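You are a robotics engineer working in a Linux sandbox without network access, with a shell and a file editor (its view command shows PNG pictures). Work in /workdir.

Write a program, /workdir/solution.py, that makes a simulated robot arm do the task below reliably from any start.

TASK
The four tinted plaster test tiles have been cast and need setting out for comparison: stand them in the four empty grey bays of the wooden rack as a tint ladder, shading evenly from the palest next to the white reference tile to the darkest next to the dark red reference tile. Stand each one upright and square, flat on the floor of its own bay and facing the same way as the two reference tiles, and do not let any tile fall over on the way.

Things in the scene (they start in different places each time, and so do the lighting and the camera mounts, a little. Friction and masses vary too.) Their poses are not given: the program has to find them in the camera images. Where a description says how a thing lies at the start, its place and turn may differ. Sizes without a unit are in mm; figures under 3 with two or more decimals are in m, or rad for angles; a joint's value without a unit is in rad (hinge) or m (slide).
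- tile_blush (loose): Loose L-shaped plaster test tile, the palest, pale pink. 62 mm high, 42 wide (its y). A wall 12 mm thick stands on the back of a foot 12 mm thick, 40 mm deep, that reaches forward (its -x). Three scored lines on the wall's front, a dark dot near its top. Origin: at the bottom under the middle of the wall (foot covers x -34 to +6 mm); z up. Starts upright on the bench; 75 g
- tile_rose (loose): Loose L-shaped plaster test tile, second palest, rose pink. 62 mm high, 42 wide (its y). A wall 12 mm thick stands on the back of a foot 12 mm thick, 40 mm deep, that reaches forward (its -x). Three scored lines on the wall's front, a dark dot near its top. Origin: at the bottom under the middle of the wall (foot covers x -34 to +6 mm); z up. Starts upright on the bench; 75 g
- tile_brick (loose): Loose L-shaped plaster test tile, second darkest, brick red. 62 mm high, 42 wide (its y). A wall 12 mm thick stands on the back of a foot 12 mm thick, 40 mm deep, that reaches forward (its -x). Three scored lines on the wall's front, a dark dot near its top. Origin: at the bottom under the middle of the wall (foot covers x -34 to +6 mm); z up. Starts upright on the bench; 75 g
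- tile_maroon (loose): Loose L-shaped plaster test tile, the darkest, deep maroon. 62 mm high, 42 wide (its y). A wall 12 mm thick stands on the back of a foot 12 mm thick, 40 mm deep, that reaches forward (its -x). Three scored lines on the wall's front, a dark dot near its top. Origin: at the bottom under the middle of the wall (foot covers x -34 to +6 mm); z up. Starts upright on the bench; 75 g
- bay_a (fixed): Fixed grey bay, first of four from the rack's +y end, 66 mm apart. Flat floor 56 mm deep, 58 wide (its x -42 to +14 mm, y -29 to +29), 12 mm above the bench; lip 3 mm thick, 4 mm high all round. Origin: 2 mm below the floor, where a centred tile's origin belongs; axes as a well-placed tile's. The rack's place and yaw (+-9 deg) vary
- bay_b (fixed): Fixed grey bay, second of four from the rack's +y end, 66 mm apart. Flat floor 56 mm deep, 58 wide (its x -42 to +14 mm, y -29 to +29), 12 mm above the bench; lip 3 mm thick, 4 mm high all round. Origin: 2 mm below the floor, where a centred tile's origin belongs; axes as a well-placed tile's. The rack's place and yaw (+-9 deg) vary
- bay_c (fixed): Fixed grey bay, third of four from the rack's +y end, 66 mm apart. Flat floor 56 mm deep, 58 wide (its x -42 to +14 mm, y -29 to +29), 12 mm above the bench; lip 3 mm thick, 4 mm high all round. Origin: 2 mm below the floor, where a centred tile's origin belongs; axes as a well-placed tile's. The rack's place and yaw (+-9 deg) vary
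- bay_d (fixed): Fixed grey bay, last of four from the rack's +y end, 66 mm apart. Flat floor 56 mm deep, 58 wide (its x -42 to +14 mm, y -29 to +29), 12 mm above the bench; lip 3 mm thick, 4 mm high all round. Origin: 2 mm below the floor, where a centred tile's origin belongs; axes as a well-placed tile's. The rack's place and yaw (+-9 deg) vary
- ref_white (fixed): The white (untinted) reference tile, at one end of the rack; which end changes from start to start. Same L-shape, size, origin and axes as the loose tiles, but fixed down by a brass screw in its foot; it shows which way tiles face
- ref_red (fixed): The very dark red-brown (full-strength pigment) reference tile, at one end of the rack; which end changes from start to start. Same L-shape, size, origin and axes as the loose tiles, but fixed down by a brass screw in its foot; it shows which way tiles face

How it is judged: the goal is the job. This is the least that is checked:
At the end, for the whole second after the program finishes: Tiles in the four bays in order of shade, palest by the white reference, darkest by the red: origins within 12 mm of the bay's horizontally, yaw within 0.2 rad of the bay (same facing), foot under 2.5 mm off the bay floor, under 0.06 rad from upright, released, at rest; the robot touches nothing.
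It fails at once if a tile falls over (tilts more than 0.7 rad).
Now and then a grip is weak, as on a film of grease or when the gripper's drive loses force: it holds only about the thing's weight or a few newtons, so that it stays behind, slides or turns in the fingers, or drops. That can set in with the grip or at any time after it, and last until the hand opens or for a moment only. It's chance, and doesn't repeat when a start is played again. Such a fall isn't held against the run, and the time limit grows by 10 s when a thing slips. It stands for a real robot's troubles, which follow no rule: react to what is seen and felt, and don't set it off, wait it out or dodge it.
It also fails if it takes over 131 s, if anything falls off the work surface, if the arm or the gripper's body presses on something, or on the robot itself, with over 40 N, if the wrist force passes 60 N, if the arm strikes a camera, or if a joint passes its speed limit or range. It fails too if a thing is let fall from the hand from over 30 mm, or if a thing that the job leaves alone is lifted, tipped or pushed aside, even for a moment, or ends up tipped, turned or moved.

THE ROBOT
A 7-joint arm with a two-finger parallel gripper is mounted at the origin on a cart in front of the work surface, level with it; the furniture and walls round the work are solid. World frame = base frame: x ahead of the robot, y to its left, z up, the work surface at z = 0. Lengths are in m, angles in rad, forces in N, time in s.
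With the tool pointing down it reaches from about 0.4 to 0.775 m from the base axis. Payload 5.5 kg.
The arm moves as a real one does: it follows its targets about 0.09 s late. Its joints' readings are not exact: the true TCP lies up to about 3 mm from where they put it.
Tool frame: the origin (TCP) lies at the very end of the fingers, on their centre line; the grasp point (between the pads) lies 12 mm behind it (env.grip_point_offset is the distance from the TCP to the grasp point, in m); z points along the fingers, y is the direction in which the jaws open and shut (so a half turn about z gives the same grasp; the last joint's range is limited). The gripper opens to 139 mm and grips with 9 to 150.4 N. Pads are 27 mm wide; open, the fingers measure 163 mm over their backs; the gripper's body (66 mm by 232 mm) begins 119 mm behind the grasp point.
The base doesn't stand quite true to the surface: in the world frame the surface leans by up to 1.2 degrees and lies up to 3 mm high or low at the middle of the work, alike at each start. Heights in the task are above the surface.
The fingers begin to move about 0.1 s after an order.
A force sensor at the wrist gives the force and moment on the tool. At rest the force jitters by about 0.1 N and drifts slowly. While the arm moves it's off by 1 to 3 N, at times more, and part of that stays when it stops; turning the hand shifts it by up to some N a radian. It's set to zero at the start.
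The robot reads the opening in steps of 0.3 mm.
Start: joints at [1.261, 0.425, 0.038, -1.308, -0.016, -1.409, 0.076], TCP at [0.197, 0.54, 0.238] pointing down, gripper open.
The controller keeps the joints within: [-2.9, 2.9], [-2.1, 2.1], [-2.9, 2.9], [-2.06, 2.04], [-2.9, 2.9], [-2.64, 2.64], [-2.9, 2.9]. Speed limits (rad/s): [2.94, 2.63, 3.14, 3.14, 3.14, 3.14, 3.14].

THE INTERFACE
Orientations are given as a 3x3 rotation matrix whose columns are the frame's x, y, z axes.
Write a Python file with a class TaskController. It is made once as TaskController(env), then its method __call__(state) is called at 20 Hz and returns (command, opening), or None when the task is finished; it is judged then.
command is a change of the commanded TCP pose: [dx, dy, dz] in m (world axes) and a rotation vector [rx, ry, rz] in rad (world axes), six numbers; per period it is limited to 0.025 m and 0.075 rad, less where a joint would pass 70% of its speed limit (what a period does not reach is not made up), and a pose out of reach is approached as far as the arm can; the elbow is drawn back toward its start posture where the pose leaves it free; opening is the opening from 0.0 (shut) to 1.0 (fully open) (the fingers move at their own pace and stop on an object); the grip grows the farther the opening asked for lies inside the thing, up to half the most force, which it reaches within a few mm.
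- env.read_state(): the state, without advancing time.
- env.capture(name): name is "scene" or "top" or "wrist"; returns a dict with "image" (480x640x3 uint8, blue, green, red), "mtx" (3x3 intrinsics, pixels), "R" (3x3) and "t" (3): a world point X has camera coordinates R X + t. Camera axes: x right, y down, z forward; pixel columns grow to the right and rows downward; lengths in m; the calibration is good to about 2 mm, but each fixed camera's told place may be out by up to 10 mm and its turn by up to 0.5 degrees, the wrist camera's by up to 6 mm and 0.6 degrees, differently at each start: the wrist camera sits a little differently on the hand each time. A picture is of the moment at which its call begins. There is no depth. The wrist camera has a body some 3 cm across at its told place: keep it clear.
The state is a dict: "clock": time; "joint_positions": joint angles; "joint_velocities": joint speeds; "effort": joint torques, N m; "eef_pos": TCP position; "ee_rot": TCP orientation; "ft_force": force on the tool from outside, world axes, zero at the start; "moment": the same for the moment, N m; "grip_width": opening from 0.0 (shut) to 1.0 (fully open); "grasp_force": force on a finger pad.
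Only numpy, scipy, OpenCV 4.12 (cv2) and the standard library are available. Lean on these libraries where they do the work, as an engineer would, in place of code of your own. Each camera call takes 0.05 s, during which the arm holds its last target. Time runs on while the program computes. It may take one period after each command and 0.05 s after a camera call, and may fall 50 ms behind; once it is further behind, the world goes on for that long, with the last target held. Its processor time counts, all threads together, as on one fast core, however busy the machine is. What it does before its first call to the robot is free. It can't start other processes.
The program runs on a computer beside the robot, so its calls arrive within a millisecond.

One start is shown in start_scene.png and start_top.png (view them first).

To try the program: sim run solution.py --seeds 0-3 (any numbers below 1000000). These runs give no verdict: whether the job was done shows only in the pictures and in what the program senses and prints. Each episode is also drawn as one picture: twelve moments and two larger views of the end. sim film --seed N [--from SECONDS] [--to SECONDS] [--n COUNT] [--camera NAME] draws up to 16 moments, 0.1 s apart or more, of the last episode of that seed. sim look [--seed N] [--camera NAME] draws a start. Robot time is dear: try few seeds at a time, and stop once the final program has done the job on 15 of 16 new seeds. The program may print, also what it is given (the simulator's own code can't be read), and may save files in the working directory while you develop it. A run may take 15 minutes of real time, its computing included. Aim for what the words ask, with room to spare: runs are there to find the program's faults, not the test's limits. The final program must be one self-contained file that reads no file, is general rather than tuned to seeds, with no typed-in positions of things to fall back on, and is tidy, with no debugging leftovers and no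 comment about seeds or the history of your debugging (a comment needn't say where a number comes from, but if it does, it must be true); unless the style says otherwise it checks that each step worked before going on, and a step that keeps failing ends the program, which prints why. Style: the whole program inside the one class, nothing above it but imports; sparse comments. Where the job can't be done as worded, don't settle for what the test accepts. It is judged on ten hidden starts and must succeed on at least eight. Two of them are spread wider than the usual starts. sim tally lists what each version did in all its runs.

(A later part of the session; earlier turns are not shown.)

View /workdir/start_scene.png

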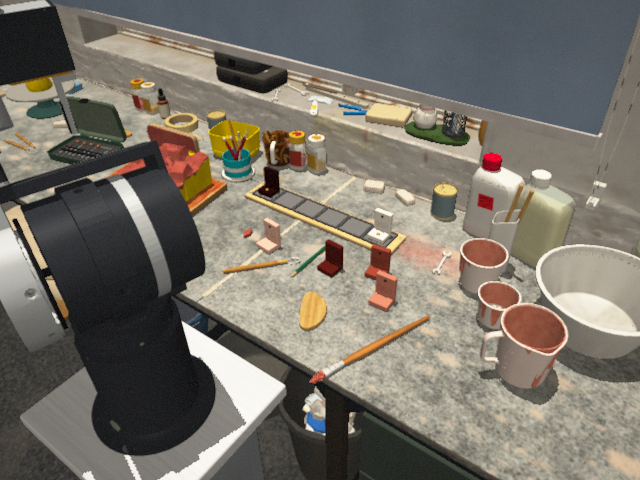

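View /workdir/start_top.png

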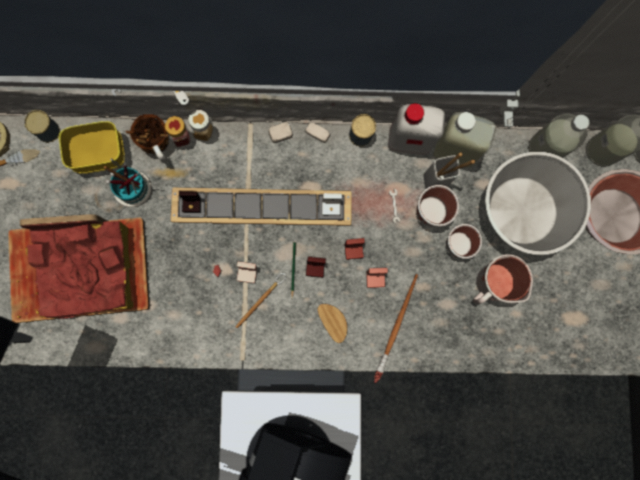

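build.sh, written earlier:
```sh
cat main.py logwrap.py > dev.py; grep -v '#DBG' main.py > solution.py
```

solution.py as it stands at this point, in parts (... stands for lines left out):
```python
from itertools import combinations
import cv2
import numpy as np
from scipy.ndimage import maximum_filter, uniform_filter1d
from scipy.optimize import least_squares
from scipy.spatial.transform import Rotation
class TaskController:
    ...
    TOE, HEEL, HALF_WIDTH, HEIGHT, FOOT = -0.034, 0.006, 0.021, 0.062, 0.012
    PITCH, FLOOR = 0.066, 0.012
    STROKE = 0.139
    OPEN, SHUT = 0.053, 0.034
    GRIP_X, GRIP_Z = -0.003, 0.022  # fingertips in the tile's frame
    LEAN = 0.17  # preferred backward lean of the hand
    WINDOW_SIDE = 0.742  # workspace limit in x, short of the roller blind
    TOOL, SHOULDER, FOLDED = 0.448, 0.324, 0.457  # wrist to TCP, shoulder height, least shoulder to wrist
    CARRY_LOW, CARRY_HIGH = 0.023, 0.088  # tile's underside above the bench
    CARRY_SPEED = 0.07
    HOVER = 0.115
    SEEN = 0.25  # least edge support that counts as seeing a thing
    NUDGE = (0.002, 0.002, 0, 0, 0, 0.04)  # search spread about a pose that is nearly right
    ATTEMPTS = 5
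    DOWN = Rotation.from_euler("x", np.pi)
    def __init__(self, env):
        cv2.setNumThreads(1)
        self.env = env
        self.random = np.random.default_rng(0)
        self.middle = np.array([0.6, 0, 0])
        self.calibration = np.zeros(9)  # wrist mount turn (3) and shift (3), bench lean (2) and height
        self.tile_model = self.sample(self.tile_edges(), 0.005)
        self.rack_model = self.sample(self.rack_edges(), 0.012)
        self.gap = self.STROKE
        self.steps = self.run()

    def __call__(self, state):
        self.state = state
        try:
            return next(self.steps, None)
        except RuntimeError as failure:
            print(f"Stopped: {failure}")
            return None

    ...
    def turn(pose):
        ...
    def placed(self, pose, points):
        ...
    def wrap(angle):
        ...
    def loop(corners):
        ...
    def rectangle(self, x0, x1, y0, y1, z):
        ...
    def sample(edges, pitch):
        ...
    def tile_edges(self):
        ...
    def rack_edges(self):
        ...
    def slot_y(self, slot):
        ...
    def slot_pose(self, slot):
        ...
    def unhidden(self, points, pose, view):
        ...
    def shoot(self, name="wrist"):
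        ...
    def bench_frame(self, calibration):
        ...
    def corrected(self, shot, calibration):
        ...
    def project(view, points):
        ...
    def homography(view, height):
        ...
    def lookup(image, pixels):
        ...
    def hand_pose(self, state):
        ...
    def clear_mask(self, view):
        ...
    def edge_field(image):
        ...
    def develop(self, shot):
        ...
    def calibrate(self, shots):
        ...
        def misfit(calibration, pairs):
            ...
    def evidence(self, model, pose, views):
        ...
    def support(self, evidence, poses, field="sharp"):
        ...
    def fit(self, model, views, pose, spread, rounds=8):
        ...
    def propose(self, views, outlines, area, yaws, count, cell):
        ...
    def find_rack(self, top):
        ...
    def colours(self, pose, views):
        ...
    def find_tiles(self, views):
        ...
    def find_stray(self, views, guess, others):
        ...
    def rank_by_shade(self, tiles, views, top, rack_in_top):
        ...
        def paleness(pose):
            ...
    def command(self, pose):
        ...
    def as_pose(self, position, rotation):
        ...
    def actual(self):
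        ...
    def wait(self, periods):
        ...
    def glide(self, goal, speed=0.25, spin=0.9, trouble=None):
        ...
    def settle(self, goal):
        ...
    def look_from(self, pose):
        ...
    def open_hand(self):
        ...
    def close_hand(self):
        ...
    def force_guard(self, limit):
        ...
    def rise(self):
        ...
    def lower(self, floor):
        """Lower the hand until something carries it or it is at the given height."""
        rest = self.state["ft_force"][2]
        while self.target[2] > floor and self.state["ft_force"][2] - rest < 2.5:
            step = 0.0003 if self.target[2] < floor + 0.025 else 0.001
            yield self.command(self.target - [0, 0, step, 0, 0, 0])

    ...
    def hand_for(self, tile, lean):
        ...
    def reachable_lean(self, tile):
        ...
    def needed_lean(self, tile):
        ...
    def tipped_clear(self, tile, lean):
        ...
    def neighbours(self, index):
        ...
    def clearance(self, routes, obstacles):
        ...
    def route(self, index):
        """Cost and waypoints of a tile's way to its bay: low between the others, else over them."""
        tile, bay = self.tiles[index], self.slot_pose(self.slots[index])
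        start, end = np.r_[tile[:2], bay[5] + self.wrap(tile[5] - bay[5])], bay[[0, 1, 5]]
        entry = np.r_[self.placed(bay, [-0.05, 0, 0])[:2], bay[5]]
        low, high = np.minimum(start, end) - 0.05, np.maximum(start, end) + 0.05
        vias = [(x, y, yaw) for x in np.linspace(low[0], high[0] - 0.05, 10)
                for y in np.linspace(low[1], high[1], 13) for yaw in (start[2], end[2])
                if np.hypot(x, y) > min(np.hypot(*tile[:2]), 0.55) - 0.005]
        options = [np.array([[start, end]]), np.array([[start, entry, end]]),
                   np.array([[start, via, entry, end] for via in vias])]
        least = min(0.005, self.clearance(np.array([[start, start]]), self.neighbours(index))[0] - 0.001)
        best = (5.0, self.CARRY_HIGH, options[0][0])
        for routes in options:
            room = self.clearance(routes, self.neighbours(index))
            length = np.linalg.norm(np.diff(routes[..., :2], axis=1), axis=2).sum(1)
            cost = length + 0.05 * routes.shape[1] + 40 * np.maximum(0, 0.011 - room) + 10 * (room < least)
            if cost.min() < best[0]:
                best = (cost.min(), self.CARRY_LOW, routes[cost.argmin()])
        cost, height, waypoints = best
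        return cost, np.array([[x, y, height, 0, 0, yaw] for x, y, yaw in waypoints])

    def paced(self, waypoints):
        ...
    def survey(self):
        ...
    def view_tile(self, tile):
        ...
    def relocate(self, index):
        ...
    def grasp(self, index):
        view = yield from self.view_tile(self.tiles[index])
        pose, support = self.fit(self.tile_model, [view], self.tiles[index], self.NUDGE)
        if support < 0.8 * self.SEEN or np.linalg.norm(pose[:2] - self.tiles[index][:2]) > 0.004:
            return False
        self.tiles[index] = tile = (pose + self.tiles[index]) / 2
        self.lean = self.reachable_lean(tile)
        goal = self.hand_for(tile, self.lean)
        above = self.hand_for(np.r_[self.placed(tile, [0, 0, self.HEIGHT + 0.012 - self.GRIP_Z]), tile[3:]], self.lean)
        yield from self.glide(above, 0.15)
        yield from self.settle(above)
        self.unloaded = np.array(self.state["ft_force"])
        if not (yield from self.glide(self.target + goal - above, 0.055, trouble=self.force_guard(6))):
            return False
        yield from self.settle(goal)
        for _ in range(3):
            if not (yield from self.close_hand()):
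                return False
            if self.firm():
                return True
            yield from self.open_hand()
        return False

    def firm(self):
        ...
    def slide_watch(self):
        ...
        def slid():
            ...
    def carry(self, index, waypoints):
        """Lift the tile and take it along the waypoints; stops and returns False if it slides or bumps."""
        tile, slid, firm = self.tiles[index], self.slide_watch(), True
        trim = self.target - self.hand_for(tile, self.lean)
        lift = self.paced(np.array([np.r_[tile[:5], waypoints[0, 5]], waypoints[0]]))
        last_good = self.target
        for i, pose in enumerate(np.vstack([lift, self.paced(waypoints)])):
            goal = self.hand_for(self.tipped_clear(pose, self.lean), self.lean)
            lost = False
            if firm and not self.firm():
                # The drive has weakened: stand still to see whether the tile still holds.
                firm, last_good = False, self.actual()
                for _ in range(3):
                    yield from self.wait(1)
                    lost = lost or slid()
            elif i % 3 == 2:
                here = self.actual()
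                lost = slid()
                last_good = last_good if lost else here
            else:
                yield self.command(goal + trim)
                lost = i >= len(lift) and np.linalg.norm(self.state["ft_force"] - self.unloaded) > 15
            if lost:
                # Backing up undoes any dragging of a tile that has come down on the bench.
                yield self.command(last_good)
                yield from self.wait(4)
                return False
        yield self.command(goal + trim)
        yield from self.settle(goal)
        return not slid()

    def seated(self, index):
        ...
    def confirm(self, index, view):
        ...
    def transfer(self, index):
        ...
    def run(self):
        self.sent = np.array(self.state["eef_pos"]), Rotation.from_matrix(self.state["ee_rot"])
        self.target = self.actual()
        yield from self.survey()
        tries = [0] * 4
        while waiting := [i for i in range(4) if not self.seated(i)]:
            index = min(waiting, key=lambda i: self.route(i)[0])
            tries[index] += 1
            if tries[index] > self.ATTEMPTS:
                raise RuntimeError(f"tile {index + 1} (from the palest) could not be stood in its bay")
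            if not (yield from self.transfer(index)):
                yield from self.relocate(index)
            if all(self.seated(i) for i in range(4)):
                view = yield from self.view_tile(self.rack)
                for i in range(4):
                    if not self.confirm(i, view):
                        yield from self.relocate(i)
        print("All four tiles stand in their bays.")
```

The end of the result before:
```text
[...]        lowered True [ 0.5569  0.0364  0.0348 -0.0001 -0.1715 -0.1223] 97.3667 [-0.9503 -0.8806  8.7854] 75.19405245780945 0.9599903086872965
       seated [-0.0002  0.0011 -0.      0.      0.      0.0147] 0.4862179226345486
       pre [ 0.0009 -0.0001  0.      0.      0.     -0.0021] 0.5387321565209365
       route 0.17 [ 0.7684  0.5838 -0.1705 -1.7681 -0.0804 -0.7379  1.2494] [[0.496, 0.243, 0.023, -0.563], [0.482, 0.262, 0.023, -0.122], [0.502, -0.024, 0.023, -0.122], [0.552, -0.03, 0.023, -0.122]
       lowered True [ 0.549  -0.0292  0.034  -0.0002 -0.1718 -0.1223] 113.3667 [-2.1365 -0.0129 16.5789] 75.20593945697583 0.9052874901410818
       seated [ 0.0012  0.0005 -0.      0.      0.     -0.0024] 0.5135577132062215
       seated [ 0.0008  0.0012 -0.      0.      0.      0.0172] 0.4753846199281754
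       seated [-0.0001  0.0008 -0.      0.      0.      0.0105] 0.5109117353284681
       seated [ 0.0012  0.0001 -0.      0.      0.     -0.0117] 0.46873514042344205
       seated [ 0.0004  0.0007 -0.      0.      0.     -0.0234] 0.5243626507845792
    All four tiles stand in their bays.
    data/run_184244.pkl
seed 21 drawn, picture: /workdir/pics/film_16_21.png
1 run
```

```bash
cd /workdir; python3 - <<'E'
s=open('main.py').read()
def rep(a,b):
    global s
    assert a in s,a
    s=s.replace(a,b)
rep("step = 0.0003 if self.target[2] < floor + 0.025 else 0.001","step = 0.0003 if self.firm() and self.target[2] < floor + 0.028 else 0.0008")
rep("if np.hypot(x, y) > min(np.hypot(*tile[:2]), 0.55) - 0.005]","if np.hypot(x, y) > min(np.hypot(*tile[:2]), 0.55) - 0.005\n                and (abs(y) < 0.24 or np.hypot(x - tile[0], y - tile[1]) < 0.04)]")
rep('''        options = [np.array([[start, end]]), np.array([[start, entry, end]]),
                   np.array([[start, via, entry, end] for via in vias])]
''','''        options = [np.array([[start, end]]), np.array([[start, entry, end]]),
                   np.array([[start, via, entry, end] for via in vias + [start]])]
''')
open('main.py','w').write(s)
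E
sh build.sh; sed 's/^INJECT={}/INJECT={1:-0.066,3:-0.060}/' dev.py > inj.py; sim run inj.py --seeds 5 > out3.txt; cut -c1-200 out3.txt | grep -v -e cand -e colour
```

```text
seed 5: ran (96.21 s, 2.71 s of it while the program computed)
  peaks (forces smoothed over 0.04 s; joint_speed as a share of its limit): {'wrist_N': 11.55, 'joint_speed': 0.43}
  printed:
       rack [ 0.6683 -0.0401  0.      0.      0.     -0.0616] [ 0.6653 -0.0441  0.      0.      0.     -0.0776] 0.41511438817394025 [(array([ 0.0009, -0.0018, -0.    ,  0.    ,  0.    , -0.0148]), np.
       pre [-0.0005 -0.0001  0.      0.      0.      0.0133] 0.449302491687593
       route 0.17 [ 0.0632  0.455  -0.1073 -1.9471  0.1643 -0.5896 -0.3427] [[0.518, -0.027, 0.023, 0.184], [0.674, 0.059, 0.023, -0.062]]
       INJECT 20.4417 -0.06471929722522786
       WEAK in carry 20.6917 0.0 [0.6313 0.0352 0.023  0.     0.     0.006 ]
       LOST 20.8917 0.13813043071422726 [0.6313 0.0352 0.023  0.     0.     0.006 ] 0.30326056780314975 [ 1.19   -0.9536  0.0908]
       lowered False [ 0.6204  0.0308  0.0238 -0.0005 -0.173   0.0186] 22.6417 [ 1.3831 -0.8859  0.5951] 0.06959135178476572 0.30326056780314975
       relocate [0.6233 0.0308 0.     0.     0.     0.0186] [ 0.6123  0.0298  0.0065 -0.0008 -0.2484 -0.0721] 0.4039220231952089
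       pre [-0.0003  0.0005 -0.      0.      0.      0.0156] 0.40981001324123806
       route 0.12999999999999998 [ 0.3282  0.5201 -0.209  -1.9598  0.0897 -0.31    0.1505] [[0.612, 0.03, 0.023, -0.064], [0.674, 0.059, 0.023, -0.062]]
       lowered True [ 0.6717  0.0592  0.0326 -0.0001 -0.1315 -0.0617] 37.1417 [ 0.9569 -0.6388  4.9215] 75.20165205001831 0.7756030753354667
       seated [-0.0001  0.0005 -0.      0.      0.      0.0005] 0.47304499009076284
       pre [-0.     -0.0001  0.      0.      0.      0.0113] 0.48052960564108455
       route 0.17 [-0.0721  0.4911 -0.1029 -1.8885  0.1382 -0.6092 -0.2479] [[0.532, -0.104, 0.023, -0.018], [0.67, -0.007, 0.023, -0.062]]
       WEAK in carry 44.6417 15.80100953578949 [ 0.5323 -0.1036  0.023   0.      0.     -0.0176]
       INJECT 46.6417 -0.054250839920095946
       LOST 46.9417 0.4875159409129992 [ 0.6356 -0.0315  0.023   0.      0.     -0.0505] 0.37640060028721384 [ 2.5867 -0.3415  1.5533]
       lowered False [ 0.6156 -0.0426  0.0234 -0.0002 -0.1719 -0.0458] 48.6917 [ 1.7824 -0.7605  0.6044] 0.0 0.37640060028721384
       relocate [ 0.6185 -0.0428  0.      0.      0.     -0.0458] [ 0.5978 -0.0413  0.      0.      0.     -0.0798] 0.45768443221751326
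       pre [-0.0006  0.      0.      0.      0.      0.0167] 0.4961080551147461
       route 0.17 [ 0.0515  0.5729 -0.0817 -1.7443  0.068  -0.667   0.0091] [[0.598, -0.041, 0.023, -0.071], [0.67, -0.007, 0.023, -0.062]]
       lowered True [ 0.6676 -0.0075  0.0342 -0.0005 -0.1708 -0.0621] 63.2583 [-0.0653 -0.2909 10.2217] 75.19989967346191 0.9726802024761158
       seated [ 0.0001 -0.0002 -0.      0.      0.      0.0122] 0.49246822495058357
       pre [-0.0008  0.0006  0.      0.      0.      0.0315] 0.4132873351315418
       route 0.17 [-0.2946  0.4657 -0.1227 -1.9348  0.1827 -0.5987 -0.4023] [[0.475, -0.211, 0.023, -0.141], [0.612, -0.136, 0.023, -0.062], [0.662, -0.139, 0.023, -0.062]]
       lowered True [ 0.6595 -0.1384  0.0344 -0.0001 -0.1714 -0.0617] 76.6583 [ 0.8992 -0.7868  4.5639] 75.20159125328064 0.9013682410567888
       seated [ 0.0001  0.0008 -0.      0.      0.      0.0219] 0.4035350055229373
       pre [ 0.0002 -0.      0.      0.      0.      0.0098] 0.4840977366377668
       route 0.17 [ 0.4792  0.4542 -0.099  -1.952   0.0848 -0.5736 -0.0146] [[0.497, 0.172, 0.023, 0.342], [0.616, -0.07, 0.023, -0.062], [0.666, -0.073, 0.023, -0.062]]
       lowered True [ 0.6638 -0.0726  0.0346 -0.0002 -0.1717 -0.0617] 91.9083 [ 0.3835 -0.1142  8.6087] 75.20278215408325 0.8789611844816101
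       seated [-0.      0.0006 -0.      0.      0.      0.0258] 0.4739242002188441
       seated [ 0.0007  0.0004 -0.      0.      0.     -0.0173] 0.48719945447198276
       seated [ 0.0006 -0.0004 -0.      0.      0.     -0.0113] 0.4554744099461755
       seated [-0.0002 -0.0005 -0.      0.      0.     -0.0192] 0.4870217828189625
       seated [ 0.0003  0.0007 -0.      0.      0.      0.0238] 0.5059083507907006
    All four tiles stand in their bays.
    data/run_47031.pkl
seed 5 drawn, picture: /workdir/pics/film_17_5.png
1 run
```

```bash
cd /workdir; python3 - <<'E'
s=''.join(l for l in open('main.py') if '#DBG' not in l)
def rep(a,b):
    global s
    assert a in s,a
    s=s.replace(a,b)
rep('''            print(f"Stopped: {failure}")
            return None
''','''            self.report(f"Stopped: {failure}.")
            return None

    def report(self, message):
        print(f"{self.state['clock']:5.1f} s  {message}")
''')
rep('''            if self.firm():
                return True
''','''            if self.firm():
                return True
            self.report(f"Weak grip ({self.state['grasp_force']:.0f} N); gripping again.")
''')
rep('''                # The drive has weakened: stand still to see whether the tile still holds.
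                firm, last_good = False, self.actual()
''','''                # Set the tile back if it has not left its spot; else stand still to see whether it holds.
                self.report(f"The grip has weakened ({self.state['grasp_force']:.0f} N).")
                firm, last_good, lost = False, self.actual(), i < len(lift) + 5
''')
rep('''            if lost:
''','''            if lost:
                self.report("The tile is not held securely; setting it down.")
''')
rep('''        print("All four tiles stand in their bays.")''','''        worst = np.abs([self.tiles[i] - self.slot_pose(self.slots[i]) for i in range(4)]).max(0)
        self.report(f"All four tiles are seated, to within {1000 * worst[:2].max():.1f} mm and {worst[5]:.2f} rad.")''')
rep('''        self.gap = self.STROKE
''','''        self.gap = self.STROKE
        self.state = self.sent = self.target = self.camera_mount = self.lean = self.unloaded = None
        self.rack = self.tiles = self.slots = None
''')
open('solution.py','w').write(s)
E
cat solution.py; awk 'length>120' solution.py
```

```text
from itertools import combinations

import cv2
import numpy as np
from scipy.ndimage import maximum_filter, uniform_filter1d
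from scipy.optimize import least_squares
from scipy.spatial.transform import Rotation


class TaskController:
    """Stands four tinted tiles in a rack in order of shade.

    Poses are (x, y, z, roll, pitch, yaw) relative to the bench; a hand pose with zero roll and
    pitch points down. Steps are generators that yield one command per period.
    """

    TOE, HEEL, HALF_WIDTH, HEIGHT, FOOT = -0.034, 0.006, 0.021, 0.062, 0.012
    PITCH, FLOOR = 0.066, 0.012
    STROKE = 0.139
    OPEN, SHUT = 0.053, 0.034
    GRIP_X, GRIP_Z = -0.003, 0.022  # fingertips in the tile's frame
    LEAN = 0.17  # preferred backward lean of the hand
    WINDOW_SIDE = 0.742  # workspace limit in x, short of the roller blind
    TOOL, SHOULDER, FOLDED = 0.448, 0.324, 0.457  # wrist to TCP, shoulder height, least shoulder to wrist
    CARRY_LOW, CARRY_HIGH = 0.023, 0.088  # tile's underside above the bench
    CARRY_SPEED = 0.07
    HOVER = 0.115
    SEEN = 0.25  # least edge support that counts as seeing a thing
    NUDGE = (0.002, 0.002, 0, 0, 0, 0.04)  # search spread about a pose that is nearly right
    ATTEMPTS = 5
    DOWN = Rotation.from_euler("x", np.pi)

    def __init__(self, env):
        cv2.setNumThreads(1)
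        self.env = env
        self.random = np.random.default_rng(0)
        self.middle = np.array([0.6, 0, 0])
        self.calibration = np.zeros(9)  # wrist mount turn (3) and shift (3), bench lean (2) and height
        self.tile_model = self.sample(self.tile_edges(), 0.005)
        self.rack_model = self.sample(self.rack_edges(), 0.012)
        self.gap = self.STROKE
        self.state = self.sent = self.target = self.camera_mount = self.lean = self.unloaded = None
        self.rack = self.tiles = self.slots = None
        self.steps = self.run()

    def __call__(self, state):
        self.state = state
        try:
            return next(self.steps, None)
        except RuntimeError as failure:
            self.report(f"Stopped: {failure}.")
            return None

    def report(self, message):
        print(f"{self.state['clock']:5.1f} s  {message}")

    # ------------------------------------------------------------------ geometry

    @staticmethod
    def turn(pose):
        """Rotation of poses given as (x, y, z, roll, pitch, yaw)."""
        return Rotation.from_euler("xyz", np.asarray(pose)[..., 3:])

    def placed(self, pose, points):
        return self.turn(pose).apply(points) + pose[:3]

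    @staticmethod
    def wrap(angle):
        return (angle + np.pi) % (2 * np.pi) - np.pi

    @staticmethod
    def loop(corners):
        return list(zip(corners, corners[1:] + corners[:1]))

    def rectangle(self, x0, x1, y0, y1, z):
        return self.loop([(x0, y0, z), (x1, y0, z), (x1, y1, z), (x0, y1, z)])

    @staticmethod
    def sample(edges, pitch):
        """Points along edges, and the direction of the edge at each."""
        points, directions = [], []
        for a, b in np.array(edges, float):
            length = np.linalg.norm(b - a)
            n = max(1, round(length / pitch))
            points += [a + (b - a) * (i + 0.5) / n for i in range(n)]
            directions += [(b - a) / length] * n
        return np.array(points), np.array(directions)

    def tile_edges(self):
        x0, x1, w, h, t = self.TOE, self.HEEL, self.HALF_WIDTH, self.HEIGHT, self.FOOT
        profile = [(x0, 0), (x1, 0), (x1, h), (-x1, h), (-x1, t), (x0, t)]
        edges = [((x, -w, z), (x, w, z)) for x, z in profile]
        for y in (-w, w):
            edges += self.loop([(x, y, z) for x, z in profile])
        return edges

    def rack_edges(self):
        """The rack's origin is on the bench, under the middle of its row of bay origins."""
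        edges = self.rectangle(-0.055, 0.027, -0.211, 0.211, 0.010)
        for slot in range(6):
            y = self.slot_y(slot)
            edges += self.rectangle(-0.042, 0.014, y - 0.029, y + 0.029, self.FLOOR + 0.002)
            edges += self.rectangle(-0.045, 0.017, y - 0.032, y + 0.032, self.FLOOR + 0.002)
        return edges

    def slot_y(self, slot):
        return (2.5 - slot) * self.PITCH

    def slot_pose(self, slot):
        """Pose of a well-placed tile; slots 0 and 5 hold the references."""
        return np.r_[self.placed(self.rack, [0, self.slot_y(slot), self.FLOOR]), 0, 0, self.rack[5]]

    def unhidden(self, points, pose, view):
        """Which of a tile's points the tile itself does not hide."""
        eye = self.turn(pose).inv().apply(-view["R"].T @ view["t"] - pose[:3])
        seen = np.ones(len(points), bool)
        for front, top in ((self.TOE, self.FOOT), (-self.HEEL, self.HEIGHT)):
            box = np.array([[front, -self.HALF_WIDTH, 0], [self.HEEL, self.HALF_WIDTH, top]])
            hits = (box + [[2e-4], [-2e-4]] - points[:, None]) / (eye - points + 1e-12)[:, None]
            seen &= np.maximum(hits.min(1).max(1), 0) > hits.max(1).min(1)
        return seen

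    # ------------------------------------------------------------------ pictures

    def shoot(self, name="wrist"):
        shot = dict(self.env.capture(name), name=name)
        self.state = shot["state"] = self.env.read_state()
        return shot

    def bench_frame(self, calibration):
        rotation = Rotation.from_rotvec([*calibration[6:8], 0])
        return rotation, self.middle + [0, 0, calibration[8]] - rotation.apply(self.middle)

    def corrected(self, shot, calibration):
        """The camera's pose relative to the bench, with the wrist mount's error taken out."""
        rotation, origin = self.bench_frame(calibration)
        R, t = shot["R"] @ rotation.as_matrix(), shot["R"] @ origin + shot["t"]
        if shot["name"] == "wrist":
            mount = Rotation.from_rotvec(calibration[:3]).as_matrix()
            R, t = mount @ R, mount @ t + calibration[3:6]
        return dict(shot, R=R, t=t)

    @staticmethod
    def project(view, points):
        p = points @ (view["mtx"] @ view["R"]).T + view["mtx"] @ view["t"]
        return (p[..., :2] / p[..., 2:]).astype(np.float32)

    @staticmethod
    def homography(view, height):
        return view["mtx"] @ np.c_[view["R"][:, :2], view["t"] + height * view["R"][:, 2]]

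    @staticmethod
    def lookup(image, pixels):
        return cv2.remap(image, pixels.reshape(-1, pixels.shape[-2], 2), None, cv2.INTER_LINEAR)

    def hand_pose(self, state):
        rotation, origin = self.bench_frame(self.calibration)
        return (rotation.inv().apply(state["eef_pos"] - origin),
                rotation.inv() * Rotation.from_matrix(state["ee_rot"]))

    def clear_mask(self, view):
        """1 where the picture is not covered by the gripper."""
        mask = np.ones(view["image"].shape[:2], np.uint8)
        if view["name"] == "wrist":
            position, rotation = self.hand_pose(view["state"])
            half = view["state"]["grip_width"] * self.STROKE / 2
            for side in (-1, 1):
                finger = [(x, side * (half + y), z) for x in (-0.0135, 0.0135)
                          for y, z in ((0, 0), (0.012, 0), (0, -0.125), (0.028, -0.125))]
                pixels = self.project(view, rotation.apply(finger) + position)
                cv2.fillConvexPoly(mask, cv2.convexHull(pixels.round().astype(np.int32)), 0)
            body = self.project(view, rotation.apply([0.035, 0, -0.135]) + position)
            mask[int(body[1]):] = 0
        return cv2.erode(mask, np.ones((7, 7), np.uint8))

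    @staticmethod
    def edge_field(image):
        """Per pixel, saturating edge strength times (cos, sin) of twice the gradient's angle."""
        opponent = np.float32([[0.3, 0.4, 0.3], [0, -2, 2], [-1.5, 1.5, 0]])
        colours = cv2.transform(image.astype(np.float32), opponent)
        gx = cv2.Sobel(colours, -1, 1, 0, scale=0.125)
        gy = cv2.Sobel(colours, -1, 0, 1, scale=0.125)
        total = np.ones((1, 3), np.float32)
        c, s = cv2.transform(gx * gx - gy * gy, total), cv2.transform(2 * gx * gy, total)
        strength = np.sqrt(cv2.magnitude(c, s)) + 1e-3
        gain = 1 / (strength * (strength + 20))
        return cv2.merge([c * gain, s * gain])

    def develop(self, shot):
        view = self.corrected(shot, self.calibration)
        view["mask"] = self.clear_mask(view)
        view["sharp"] = self.edge_field(view["image"]) * view["mask"][..., None]
        view["soft"] = cv2.GaussianBlur(view["sharp"], (0, 0), 2.0)
        return view

    def calibrate(self, shots):
        """Solve for the wrist camera's mount and the bench's plane from the bench's texture."""
        sift, matcher = cv2.SIFT_create(900, contrastThreshold=0.015), cv2.BFMatcher()
        features = []
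        for shot in shots:
            keys, descriptors = sift.detectAndCompute(shot["image"][:300], None)
            features.append((cv2.KeyPoint_convert(keys).astype(float) - 0.25, descriptors))

        def misfit(calibration, pairs):
            back = [np.linalg.inv(self.homography(self.corrected(s, calibration), 0)) for s in shots]
            return np.concatenate([cv2.perspectiveTransform(a[None], back[i])[0]
                                   - cv2.perspectiveTransform(b[None], back[j])[0]
                                   for i, j, a, b in pairs]) * 1000

        calibration, pairs = np.zeros(9), []
        for i, j in combinations(range(len(shots)), 2):
            good = [m for m, other in matcher.knnMatch(features[i][1], features[j][1], k=2)
                    if m.distance < 0.75 * other.distance]
            if len(good) >= 10:
                a, b = features[i][0][[m.queryIdx for m in good]], features[j][0][[m.trainIdx for m in good]]
                near = np.linalg.norm(misfit(calibration, [(i, j, a, b)]), axis=1) < 35
                if near.sum() >= 10:
                    pairs.append((i, j, a[near], b[near]))
        if len(pairs) < len(shots) - 1:
            raise RuntimeError("too little bench texture matched to calibrate the wrist camera")
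        spread = np.array([0.02] * 3 + [0.008] * 3 + [0.04, 0.04, 0.004])
        for scale in (3.0, 0.6):
            calibration = least_squares(lambda c: np.r_[misfit(c, pairs).ravel(), c / spread], calibration,
                                        loss="cauchy", f_scale=scale, x_scale=0.01, max_nfev=25).x
        if np.median(np.abs(misfit(calibration, pairs))) > 1.0:
            raise RuntimeError("the wrist camera's calibration did not converge")
        self.calibration = calibration

    # ------------------------------------------------------------------ finding things

    def evidence(self, model, pose, views):
        """For each view that shows enough of a model at a pose, the edge samples that it shows."""
        points, directions = model
        found = []
        for view in views:
            seen = self.lookup(view["mask"], self.project(view, self.placed(pose, points)))[0] > 0
            if model is self.tile_model:
                seen &= self.unhidden(points, pose, view)
            if seen.mean() > 0.15:
                found.append((view, points[seen], directions[seen]))
        return found

    def support(self, evidence, poses, field="sharp"):
        """Mean agreement of the pictures' edges with the model's, for each of many poses."""
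        turns = self.turn(poses).as_matrix().transpose(0, 2, 1)
        total, count = np.zeros(len(poses)), 1
        for view, points, directions in evidence:
            pixels = self.project(view, points @ turns + poses[:, None, :3])
            along = self.project(view, (points + 0.002 * directions) @ turns + poses[:, None, :3]) - pixels
            u, v = along[..., 0], along[..., 1]
            edge = self.lookup(view[field], pixels)
            total += ((edge[..., 0] * (v * v - u * u) - edge[..., 1] * 2 * u * v) / (u * u + v * v + 1e-3)).sum(1)
            count += len(points)
        return total / count

    def fit(self, model, views, pose, spread, rounds=8):
        """Cross-entropy search for the best supported pose near a guess; returns it and its support."""
        pose, covariance = np.array(pose, float), np.diag(np.square(spread))
        for i in range(rounds):
            if i % 3 == 0:
                evidence = self.evidence(model, pose, views)
            poses = self.random.multivariate_normal(pose, covariance, 120, check_valid="ignore")
            scores = self.support(evidence, poses, "soft" if i < rounds // 3 else "sharp")
            best = poses[np.argsort(-scores)[:12]]
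            pose, covariance = best.mean(0), 0.15 * covariance + np.cov(best.T)
        return pose, self.support(self.evidence(model, pose, views), pose[None])[0]

    def propose(self, views, outlines, area, yaws, count, cell):
        """Upright poses at which level outlines, given as (height, edges), best match the views."""
        (x0, x1), (y0, y1) = area
        size = (int((x1 - x0) / cell), int((y1 - y0) / cell))
        grid = np.array([[cell, 0, x0], [0, cell, y0], [0, 0, 1]])
        flags = cv2.INTER_LINEAR | cv2.WARP_INVERSE_MAP
        scores = np.zeros((len(yaws), size[1], size[0]), np.float32)
        for height, edges in outlines:
            field, cover = 0, 0.5
            for view in views:
                warp = self.homography(view, height) @ grid
                mask = cv2.erode(cv2.warpPerspective(view["mask"], warp, size, flags=flags), None)[..., None]
                field += self.edge_field(cv2.warpPerspective(view["image"], warp, size, flags=flags)) * mask
                cover += mask.astype(np.float32)
            field = cv2.split(cv2.GaussianBlur(field / cover, (0, 0), 0.8))
            points, directions = self.sample(edges, cell)
            radius = int(np.linalg.norm(points[:, :2], axis=1).max() / cell) + 2
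            for score, yaw in zip(scores, yaws):
                spin = Rotation.from_euler("z", yaw)
                column, row = (spin.apply(points)[:, :2] / cell + radius).round().astype(int).T
                angle = 2 * (np.arctan2(directions[:, 1], directions[:, 0]) + yaw)
                for channel, weight in zip(field, (-np.cos(angle), -np.sin(angle))):
                    kernel = np.zeros((2 * radius + 1,) * 2, np.float32)
                    np.add.at(kernel, (row, column), weight)
                    score += cv2.filter2D(channel, -1, kernel, borderType=cv2.BORDER_CONSTANT)
        best = scores.max(0)
        peaks = np.argwhere(best == maximum_filter(best, int(0.03 / cell)))
        peaks = sorted(peaks, key=lambda p: -best[p[0], p[1]])[:count]
        return [np.array([x0 + c * cell, y0 + r * cell, 0, 0, 0, yaws[scores[:, r, c].argmax()]]) for r, c in peaks]

    def find_rack(self, top):
        guesses = self.propose([top], [(self.FLOOR, self.rack_edges())], ((0.45, 0.87), (-0.42, 0.42)),
                               np.arange(-0.36, 0.37, 0.03), 1, 0.003)
        return self.fit(self.rack_model, [top], guesses[0], [0.002, 0.002, 0, 0, 0, 0.01])[0]
< truncated lines 302-426 >
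...alse
        return True

    def force_guard(self, limit):
        rest = np.array(self.state["ft_force"])
        return lambda: np.linalg.norm(self.state["ft_force"] - rest) > limit

    def rise(self):
        yield from self.glide(np.r_[self.target[:2], max(self.target[2], self.HOVER), self.target[3:]], 0.15)

    def lower(self, floor):
        """Lower the hand until something carries it or it is at the given height."""
        rest = self.state["ft_force"][2]
        while self.target[2] > floor and self.state["ft_force"][2] - rest < 2.5:
            step = 0.0003 if self.firm() and self.target[2] < floor + 0.028 else 0.0008
            yield self.command(self.target - [0, 0, step, 0, 0, 0])

    # ------------------------------------------------------------------ planning

    def hand_for(self, tile, lean):
        """The hand pose with the jaws across a tile's width, leaning toward its toe."""
        rotation = self.turn(tile) * Rotation.from_euler("y", -lean) * self.DOWN
        return self.as_pose(self.placed(tile, [self.GRIP_X, 0, self.GRIP_Z]), rotation)

    def reachable_lean(self, tile):
        """The most lean, up to the preferred one, that keeps the wrist far enough out for the elbow."""
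        for lean in np.arange(max(self.LEAN, self.needed_lean(tile) + tile[4]), -0.5, -0.01):
            out = np.hypot(*tile[:2]) + self.GRIP_X - self.TOOL * np.sin(lean - tile[4])
            up = tile[2] + self.GRIP_Z + self.TOOL * np.cos(lean - tile[4]) - self.SHOULDER
            if np.hypot(out, up) > self.FOLDED:
                break
        return lean

    def needed_lean(self, tile):
        """The least lean that keeps the wrist camera inside the workspace."""
        ahead, _, up = self.camera_mount * [1, 1, -1]
        room = self.WINDOW_SIDE - 0.015 - tile[0] - self.GRIP_X
        return np.arctan2(ahead, up) - np.arcsin(np.clip(room / np.hypot(ahead, up), -1, 1))

    def tipped_clear(self, tile, lean):
        """A held tile's pose, tipped about its toe if the grip's own lean is not enough."""
        pose = np.array(tile)
        pose[4] = min(tile[4], lean - self.needed_lean(tile))
        pose[:3] += self.placed(tile, [self.TOE, 0, 0]) - self.placed(pose, [self.TOE, 0, 0])
        return pose

    def neighbours(self, index):
        return [pose for i, pose in enumerate(self.tiles) if i != index] + [self.slot_pose(0), self.slot_pose(5)]

    def clearance(self, routes, obstacles):
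        """Least distance from the carried tile and the fingers to standing tiles, for routes of (x, y, yaw)."""
        u = np.linspace(0, 1, 13)[:, None]
        path = (routes[:, :-1, None] * (1 - u) + routes[:, 1:, None] * u).reshape(len(routes), -1, 3)
        w = self.HALF_WIDTH
        outline = np.array([complex(x, y) for x in (self.TOE, -0.014, self.HEEL) for y in (-w, 0, w)]
                           + [complex(x, y) for x in (-0.022, 0.011) for y in (-w - 0.012, w + 0.012)])
        points = path[..., :1] + 1j * path[..., 1:2] + outline * np.exp(1j * path[..., 2:])
        least = np.full(len(routes), np.inf)
        for pose in obstacles:
            local = (points - complex(*pose[:2])) * np.exp(-1j * pose[5]) - (self.TOE + self.HEEL) / 2
            distance = np.maximum(np.abs(local.real) - (self.HEEL - self.TOE) / 2, np.abs(local.imag) - w)
            least = np.minimum(least, distance.min((1, 2)))
        return least

    def route(self, index):
        """Cost and waypoints of a tile's way to its bay: low between the others, else over them."""
        tile, bay = self.tiles[index], self.slot_pose(self.slots[index])
        start, end = np.r_[tile[:2], bay[5] + self.wrap(tile[5] - bay[5])], bay[[0, 1, 5]]
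        entry = np.r_[self.placed(bay, [-0.05, 0, 0])[:2], bay[5]]
        low, high = np.minimum(start, end) - 0.05, np.maximum(start, end) + 0.05
        vias = [(x, y, yaw) for x in np.linspace(low[0], high[0] - 0.05, 10)
                for y in np.linspace(low[1], high[1], 13) for yaw in (start[2], end[2])
                if np.hypot(x, y) > min(np.hypot(*tile[:2]), 0.55) - 0.005
                and (abs(y) < 0.24 or np.hypot(x - tile[0], y - tile[1]) < 0.04)]
        options = [np.array([[start, end]]), np.array([[start, entry, end]]),
                   np.array([[start, via, entry, end] for via in vias + [start]])]
        least = min(0.005, self.clearance(np.array([[start, start]]), self.neighbours(index))[0] - 0.001)
        best = (5.0, self.CARRY_HIGH, options[0][0])
        for routes in options:
            room = self.clearance(routes, self.neighbours(index))
            length = np.linalg.norm(np.diff(routes[..., :2], axis=1), axis=2).sum(1)
            cost = length + 0.05 * routes.shape[1] + 40 * np.maximum(0, 0.011 - room) + 10 * (room < least)
            if cost.min() < best[0]:
                best = (cost.min(), self.CARRY_LOW, routes[cost.argmin()])
        cost, height, waypoints = best
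        return cost, np.array([[x, y, height, 0, 0, yaw] for x, y, yaw in waypoints])

    def paced(self, waypoints):
        """One pose per period along the waypoints, eased at the ends and corners."""
        legs = np.diff(waypoints, axis=0)
        periods = 20 * np.maximum(np.linalg.norm(legs[:, :3], axis=1) / self.CARRY_SPEED, np.abs(legs[:, 3:]).max(1) / 0.5)
        times = np.r_[0, np.cumsum(periods + 0.01)]
        ticks = np.arange(-3, times[-1] + 4)
        return uniform_filter1d([np.interp(ticks, times, c) for c in waypoints.T], 7, mode="nearest").T

    # ------------------------------------------------------------------ the job

    def survey(self):
        top = self.develop(self.shoot("top"))
        self.rack = rack_in_top = self.find_rack(top)
        self.gap = 0.0
        shots = []
        for pose in ((0.45, 0.16, 0.24, 0, 0, np.pi / 2), (0.5, -0.06, 0.22, 0, 0, np.pi / 2),
                     (0.46, -0.29, 0.26, 0, 0, np.pi / 2), (0.42, -0.18, 0.26, 0, 0.12, 0),
                     (0.42, 0.14, 0.26, 0, 0.12, 0), (self.rack[0] - 0.02, self.rack[1], 0.16, 0, -0.3, 0)):
            shots.append((yield from self.look_from(pose)))
        eye = -shots[0]["R"].T @ shots[0]["t"]
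        self.camera_mount = (eye - shots[0]["state"]["eef_pos"]) @ shots[0]["state"]["ee_rot"]
        self.calibrate(shots)
        views = [self.develop(shot) for shot in shots]
        self.rack = self.fit(self.rack_model, views, self.rack, [0.009, 0.009, 0, 0, 0, 0.012], 12)[0]
        self.rack, support = self.fit(self.rack_model, views, self.rack, [0.002, 0.002, 0, 0, 0, 0.004], 6)
        ends = [self.fit(self.tile_model, views, self.slot_pose(slot), self.NUDGE) for slot in (0, 5)]
        if min(support, ends[0][1], ends[1][1]) < self.SEEN:
            raise RuntimeError("the rack with its two reference tiles was not found")
        first, last = (self.colours(pose, views)[:, 1].mean() for pose, _ in ends)
        self.slots = [1, 2, 3, 4] if first > last else [4, 3, 2, 1]
        tiles = self.find_tiles(views)
        if len(tiles) < 4:
            for y in (0.22, 0.0, -0.22):
                views.append(self.develop((yield from self.look_from((0.42, y, 0.2, 0, 0.1, 0)))))
            tiles = self.find_tiles(views[3:])
        if len(tiles) < 4:
            raise RuntimeError(f"only {len(tiles)} of the four tiles were found")
        self.tiles = self.rank_by_shade(tiles, views, top, rack_in_top)

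    def view_tile(self, tile):
        spot = np.r_[tile[:2], self.HOVER - self.GRIP_Z, 0, 0, self.wrap(tile[5])]
        spot[:3] = self.placed(spot, [-0.02, 0, 0])
        return self.develop((yield from self.look_from(self.hand_for(spot, self.reachable_lean(spot)))))

    def relocate(self, index):
        guess, views = self.tiles[index], []
        for y in np.clip(guess[1] + [-0.13, 0.13], -0.27, 0.27):
            views.append((yield from self.view_tile(np.r_[max(guess[0], 0.44), y, 0, 0, 0, 0])))
        views.append((yield from self.view_tile(guess)))
        self.tiles[index], support = self.find_stray(views, guess, self.neighbours(index))
        if support < self.SEEN:
            raise RuntimeError("a tile is no longer standing where it was let go")

    def grasp(self, index):
        view = yield from self.view_tile(self.tiles[index])
        pose, support = self.fit(self.tile_model, [view], self.tiles[index], self.NUDGE)
        if support < 0.8 * self.SEEN or np.linalg.norm(pose[:2] - self.tiles[index][:2]) > 0.004:
            return False
        self.tiles[index] = tile = (pose + self.tiles[index]) / 2
        self.lean = self.reachable_lean(tile)
        goal = self.hand_for(tile, self.lean)
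        above = self.hand_for(np.r_[self.placed(tile, [0, 0, self.HEIGHT + 0.012 - self.GRIP_Z]), tile[3:]], self.lean)
        yield from self.glide(above, 0.15)
        yield from self.settle(above)
        self.unloaded = np.array(self.state["ft_force"])
        if not (yield from self.glide(self.target + goal - above, 0.055, trouble=self.force_guard(6))):
            return False
        yield from self.settle(goal)
        for _ in range(3):
            if not (yield from self.close_hand()):
                return False
            if self.firm():
                return True
            self.report(f"Weak grip ({self.state['grasp_force']:.0f} N); gripping again.")
            yield from self.open_hand()
        return False

    def firm(self):
        width = self.state["grip_width"] * self.STROKE
        return abs(width - 2 * self.HALF_WIDTH) < 0.003 and self.state["grasp_force"] > 40

    def slide_watch(self):
        """A test of whether the tile has moved between the fingers since now; each call takes a picture."""
        shot = self.shoot()
        view = self.corrected(shot, self.calibration)
        position, rotation = self.hand_pose(shot["state"])
        attitude = rotation * self.DOWN * Rotation.from_euler("y", self.lean)
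        origin = position - attitude.apply([self.GRIP_X, 0, self.GRIP_Z])
        view.update(R=view["R"] @ attitude.as_matrix(), t=view["R"] @ origin + view["t"])
        body = attitude.inv().apply(rotation.apply([0.033, 0, -0.131]) + position - origin)
        view["mask"] = np.ones(shot["image"].shape[:2], np.uint8)
        view["mask"][int(self.project(view, body)[1]) - 3:] = 0
        view["sharp"] = view["soft"] = self.edge_field(shot["image"][:360])
        held, first = self.fit(self.tile_model, [view], np.zeros(6), [0.0015, 0.0005, 0.003, 0, 0.01, 0])
        evidence = self.evidence(self.tile_model, held, [view])

        def slid():
            view["sharp"] = self.edge_field(self.shoot()["image"][:360])
            return self.support(evidence, held[None])[0] < 0.72 * first

        return slid

    def carry(self, index, waypoints):
        """Lift the tile and take it along the waypoints; stops and returns False if it slides or bumps."""
        tile, slid, firm = self.tiles[index], self.slide_watch(), True
        trim = self.target - self.hand_for(tile, self.lean)
        lift = self.paced(np.array([np.r_[tile[:5], waypoints[0, 5]], waypoints[0]]))
        last_good = self.target
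        for i, pose in enumerate(np.vstack([lift, self.paced(waypoints)])):
            goal = self.hand_for(self.tipped_clear(pose, self.lean), self.lean)
            lost = False
            if firm and not self.firm():
                # Set the tile back if it has not left its spot; else stand still to see whether it holds.
                self.report(f"The grip has weakened ({self.state['grasp_force']:.0f} N).")
                firm, last_good, lost = False, self.actual(), i < len(lift) + 5
                for _ in range(3):
                    yield from self.wait(1)
                    lost = lost or slid()
            elif i % 3 == 2:
                here = self.actual()
                lost = slid()
                last_good = last_good if lost else here
            else:
                yield self.command(goal + trim)
                lost = i >= len(lift) and np.linalg.norm(self.state["ft_force"] - self.unloaded) > 15
            if lost:
                self.report("The tile is not held securely; setting it down.")
                # Backing up undoes any dragging of a tile that has come down on the bench.
                yield self.command(last_good)
                yield from self.wait(4)
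                return False
        yield self.command(goal + trim)
        yield from self.settle(goal)
        return not slid()

    def seated(self, index):
        error = self.tiles[index] - self.slot_pose(self.slots[index])
        return np.abs(error[:3]).max() < 0.0045 and np.abs(self.wrap(error[3:])).max() < 0.08

    def confirm(self, index, view):
        """Whether a picture shows the tile standing square in the middle of its bay."""
        bay = self.slot_pose(self.slots[index])
        pose, support = self.fit(self.tile_model, [view], bay, [0.003, 0.003, 0, 0, 0, 0.05], 10)
        if support > self.SEEN:
            self.tiles[index] = pose
        return support > self.SEEN and self.seated(index)

    def transfer(self, index):
        """Take a tile to its bay; after a slip, set it down where it is. True if it ends up seated."""
        self.gap, arrived = self.OPEN, False
        if (yield from self.grasp(index)):
            waypoints = self.route(index)[1]
            arrived = yield from self.carry(index, waypoints)
            yield from self.lower(self.GRIP_Z + (self.FLOOR - 0.005 if arrived else 0))
            hand = self.actual()
            self.tiles[index] = np.r_[self.placed(hand, [-self.GRIP_X, 0, 0])[:2], 0, 0, 0, hand[5]]
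        yield from self.open_hand()
        yield from self.rise()
        return arrived and self.confirm(index, (yield from self.view_tile(self.tiles[index])))

    def run(self):
        self.sent = np.array(self.state["eef_pos"]), Rotation.from_matrix(self.state["ee_rot"])
        self.target = self.actual()
        yield from self.survey()
        tries = [0] * 4
        while waiting := [i for i in range(4) if not self.seated(i)]:
            index = min(waiting, key=lambda i: self.route(i)[0])
            tries[index] += 1
            if tries[index] > self.ATTEMPTS:
                raise RuntimeError(f"tile {index + 1} (from the palest) could not be stood in its bay")
            if not (yield from self.transfer(index)):
                yield from self.relocate(index)
            if all(self.seated(i) for i in range(4)):
                view = yield from self.view_tile(self.rack)
                for i in range(4):
                    if not self.confirm(i, view):
                        yield from self.relocate(i)
        worst = np.abs([self.tiles[i] - self.slot_pose(self.slots[i]) for i in range(4)]).max(0)
        self.report(f"All four tiles are seated, to within {1000 * worst[:2].max():.1f} mm and {worst[5]:.2f} rad.")
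        periods = 20 * np.maximum(np.linalg.norm(legs[:, :3], axis=1) / self.CARRY_SPEED, np.abs(legs[:, 3:]).max(1) / 0.5)
```

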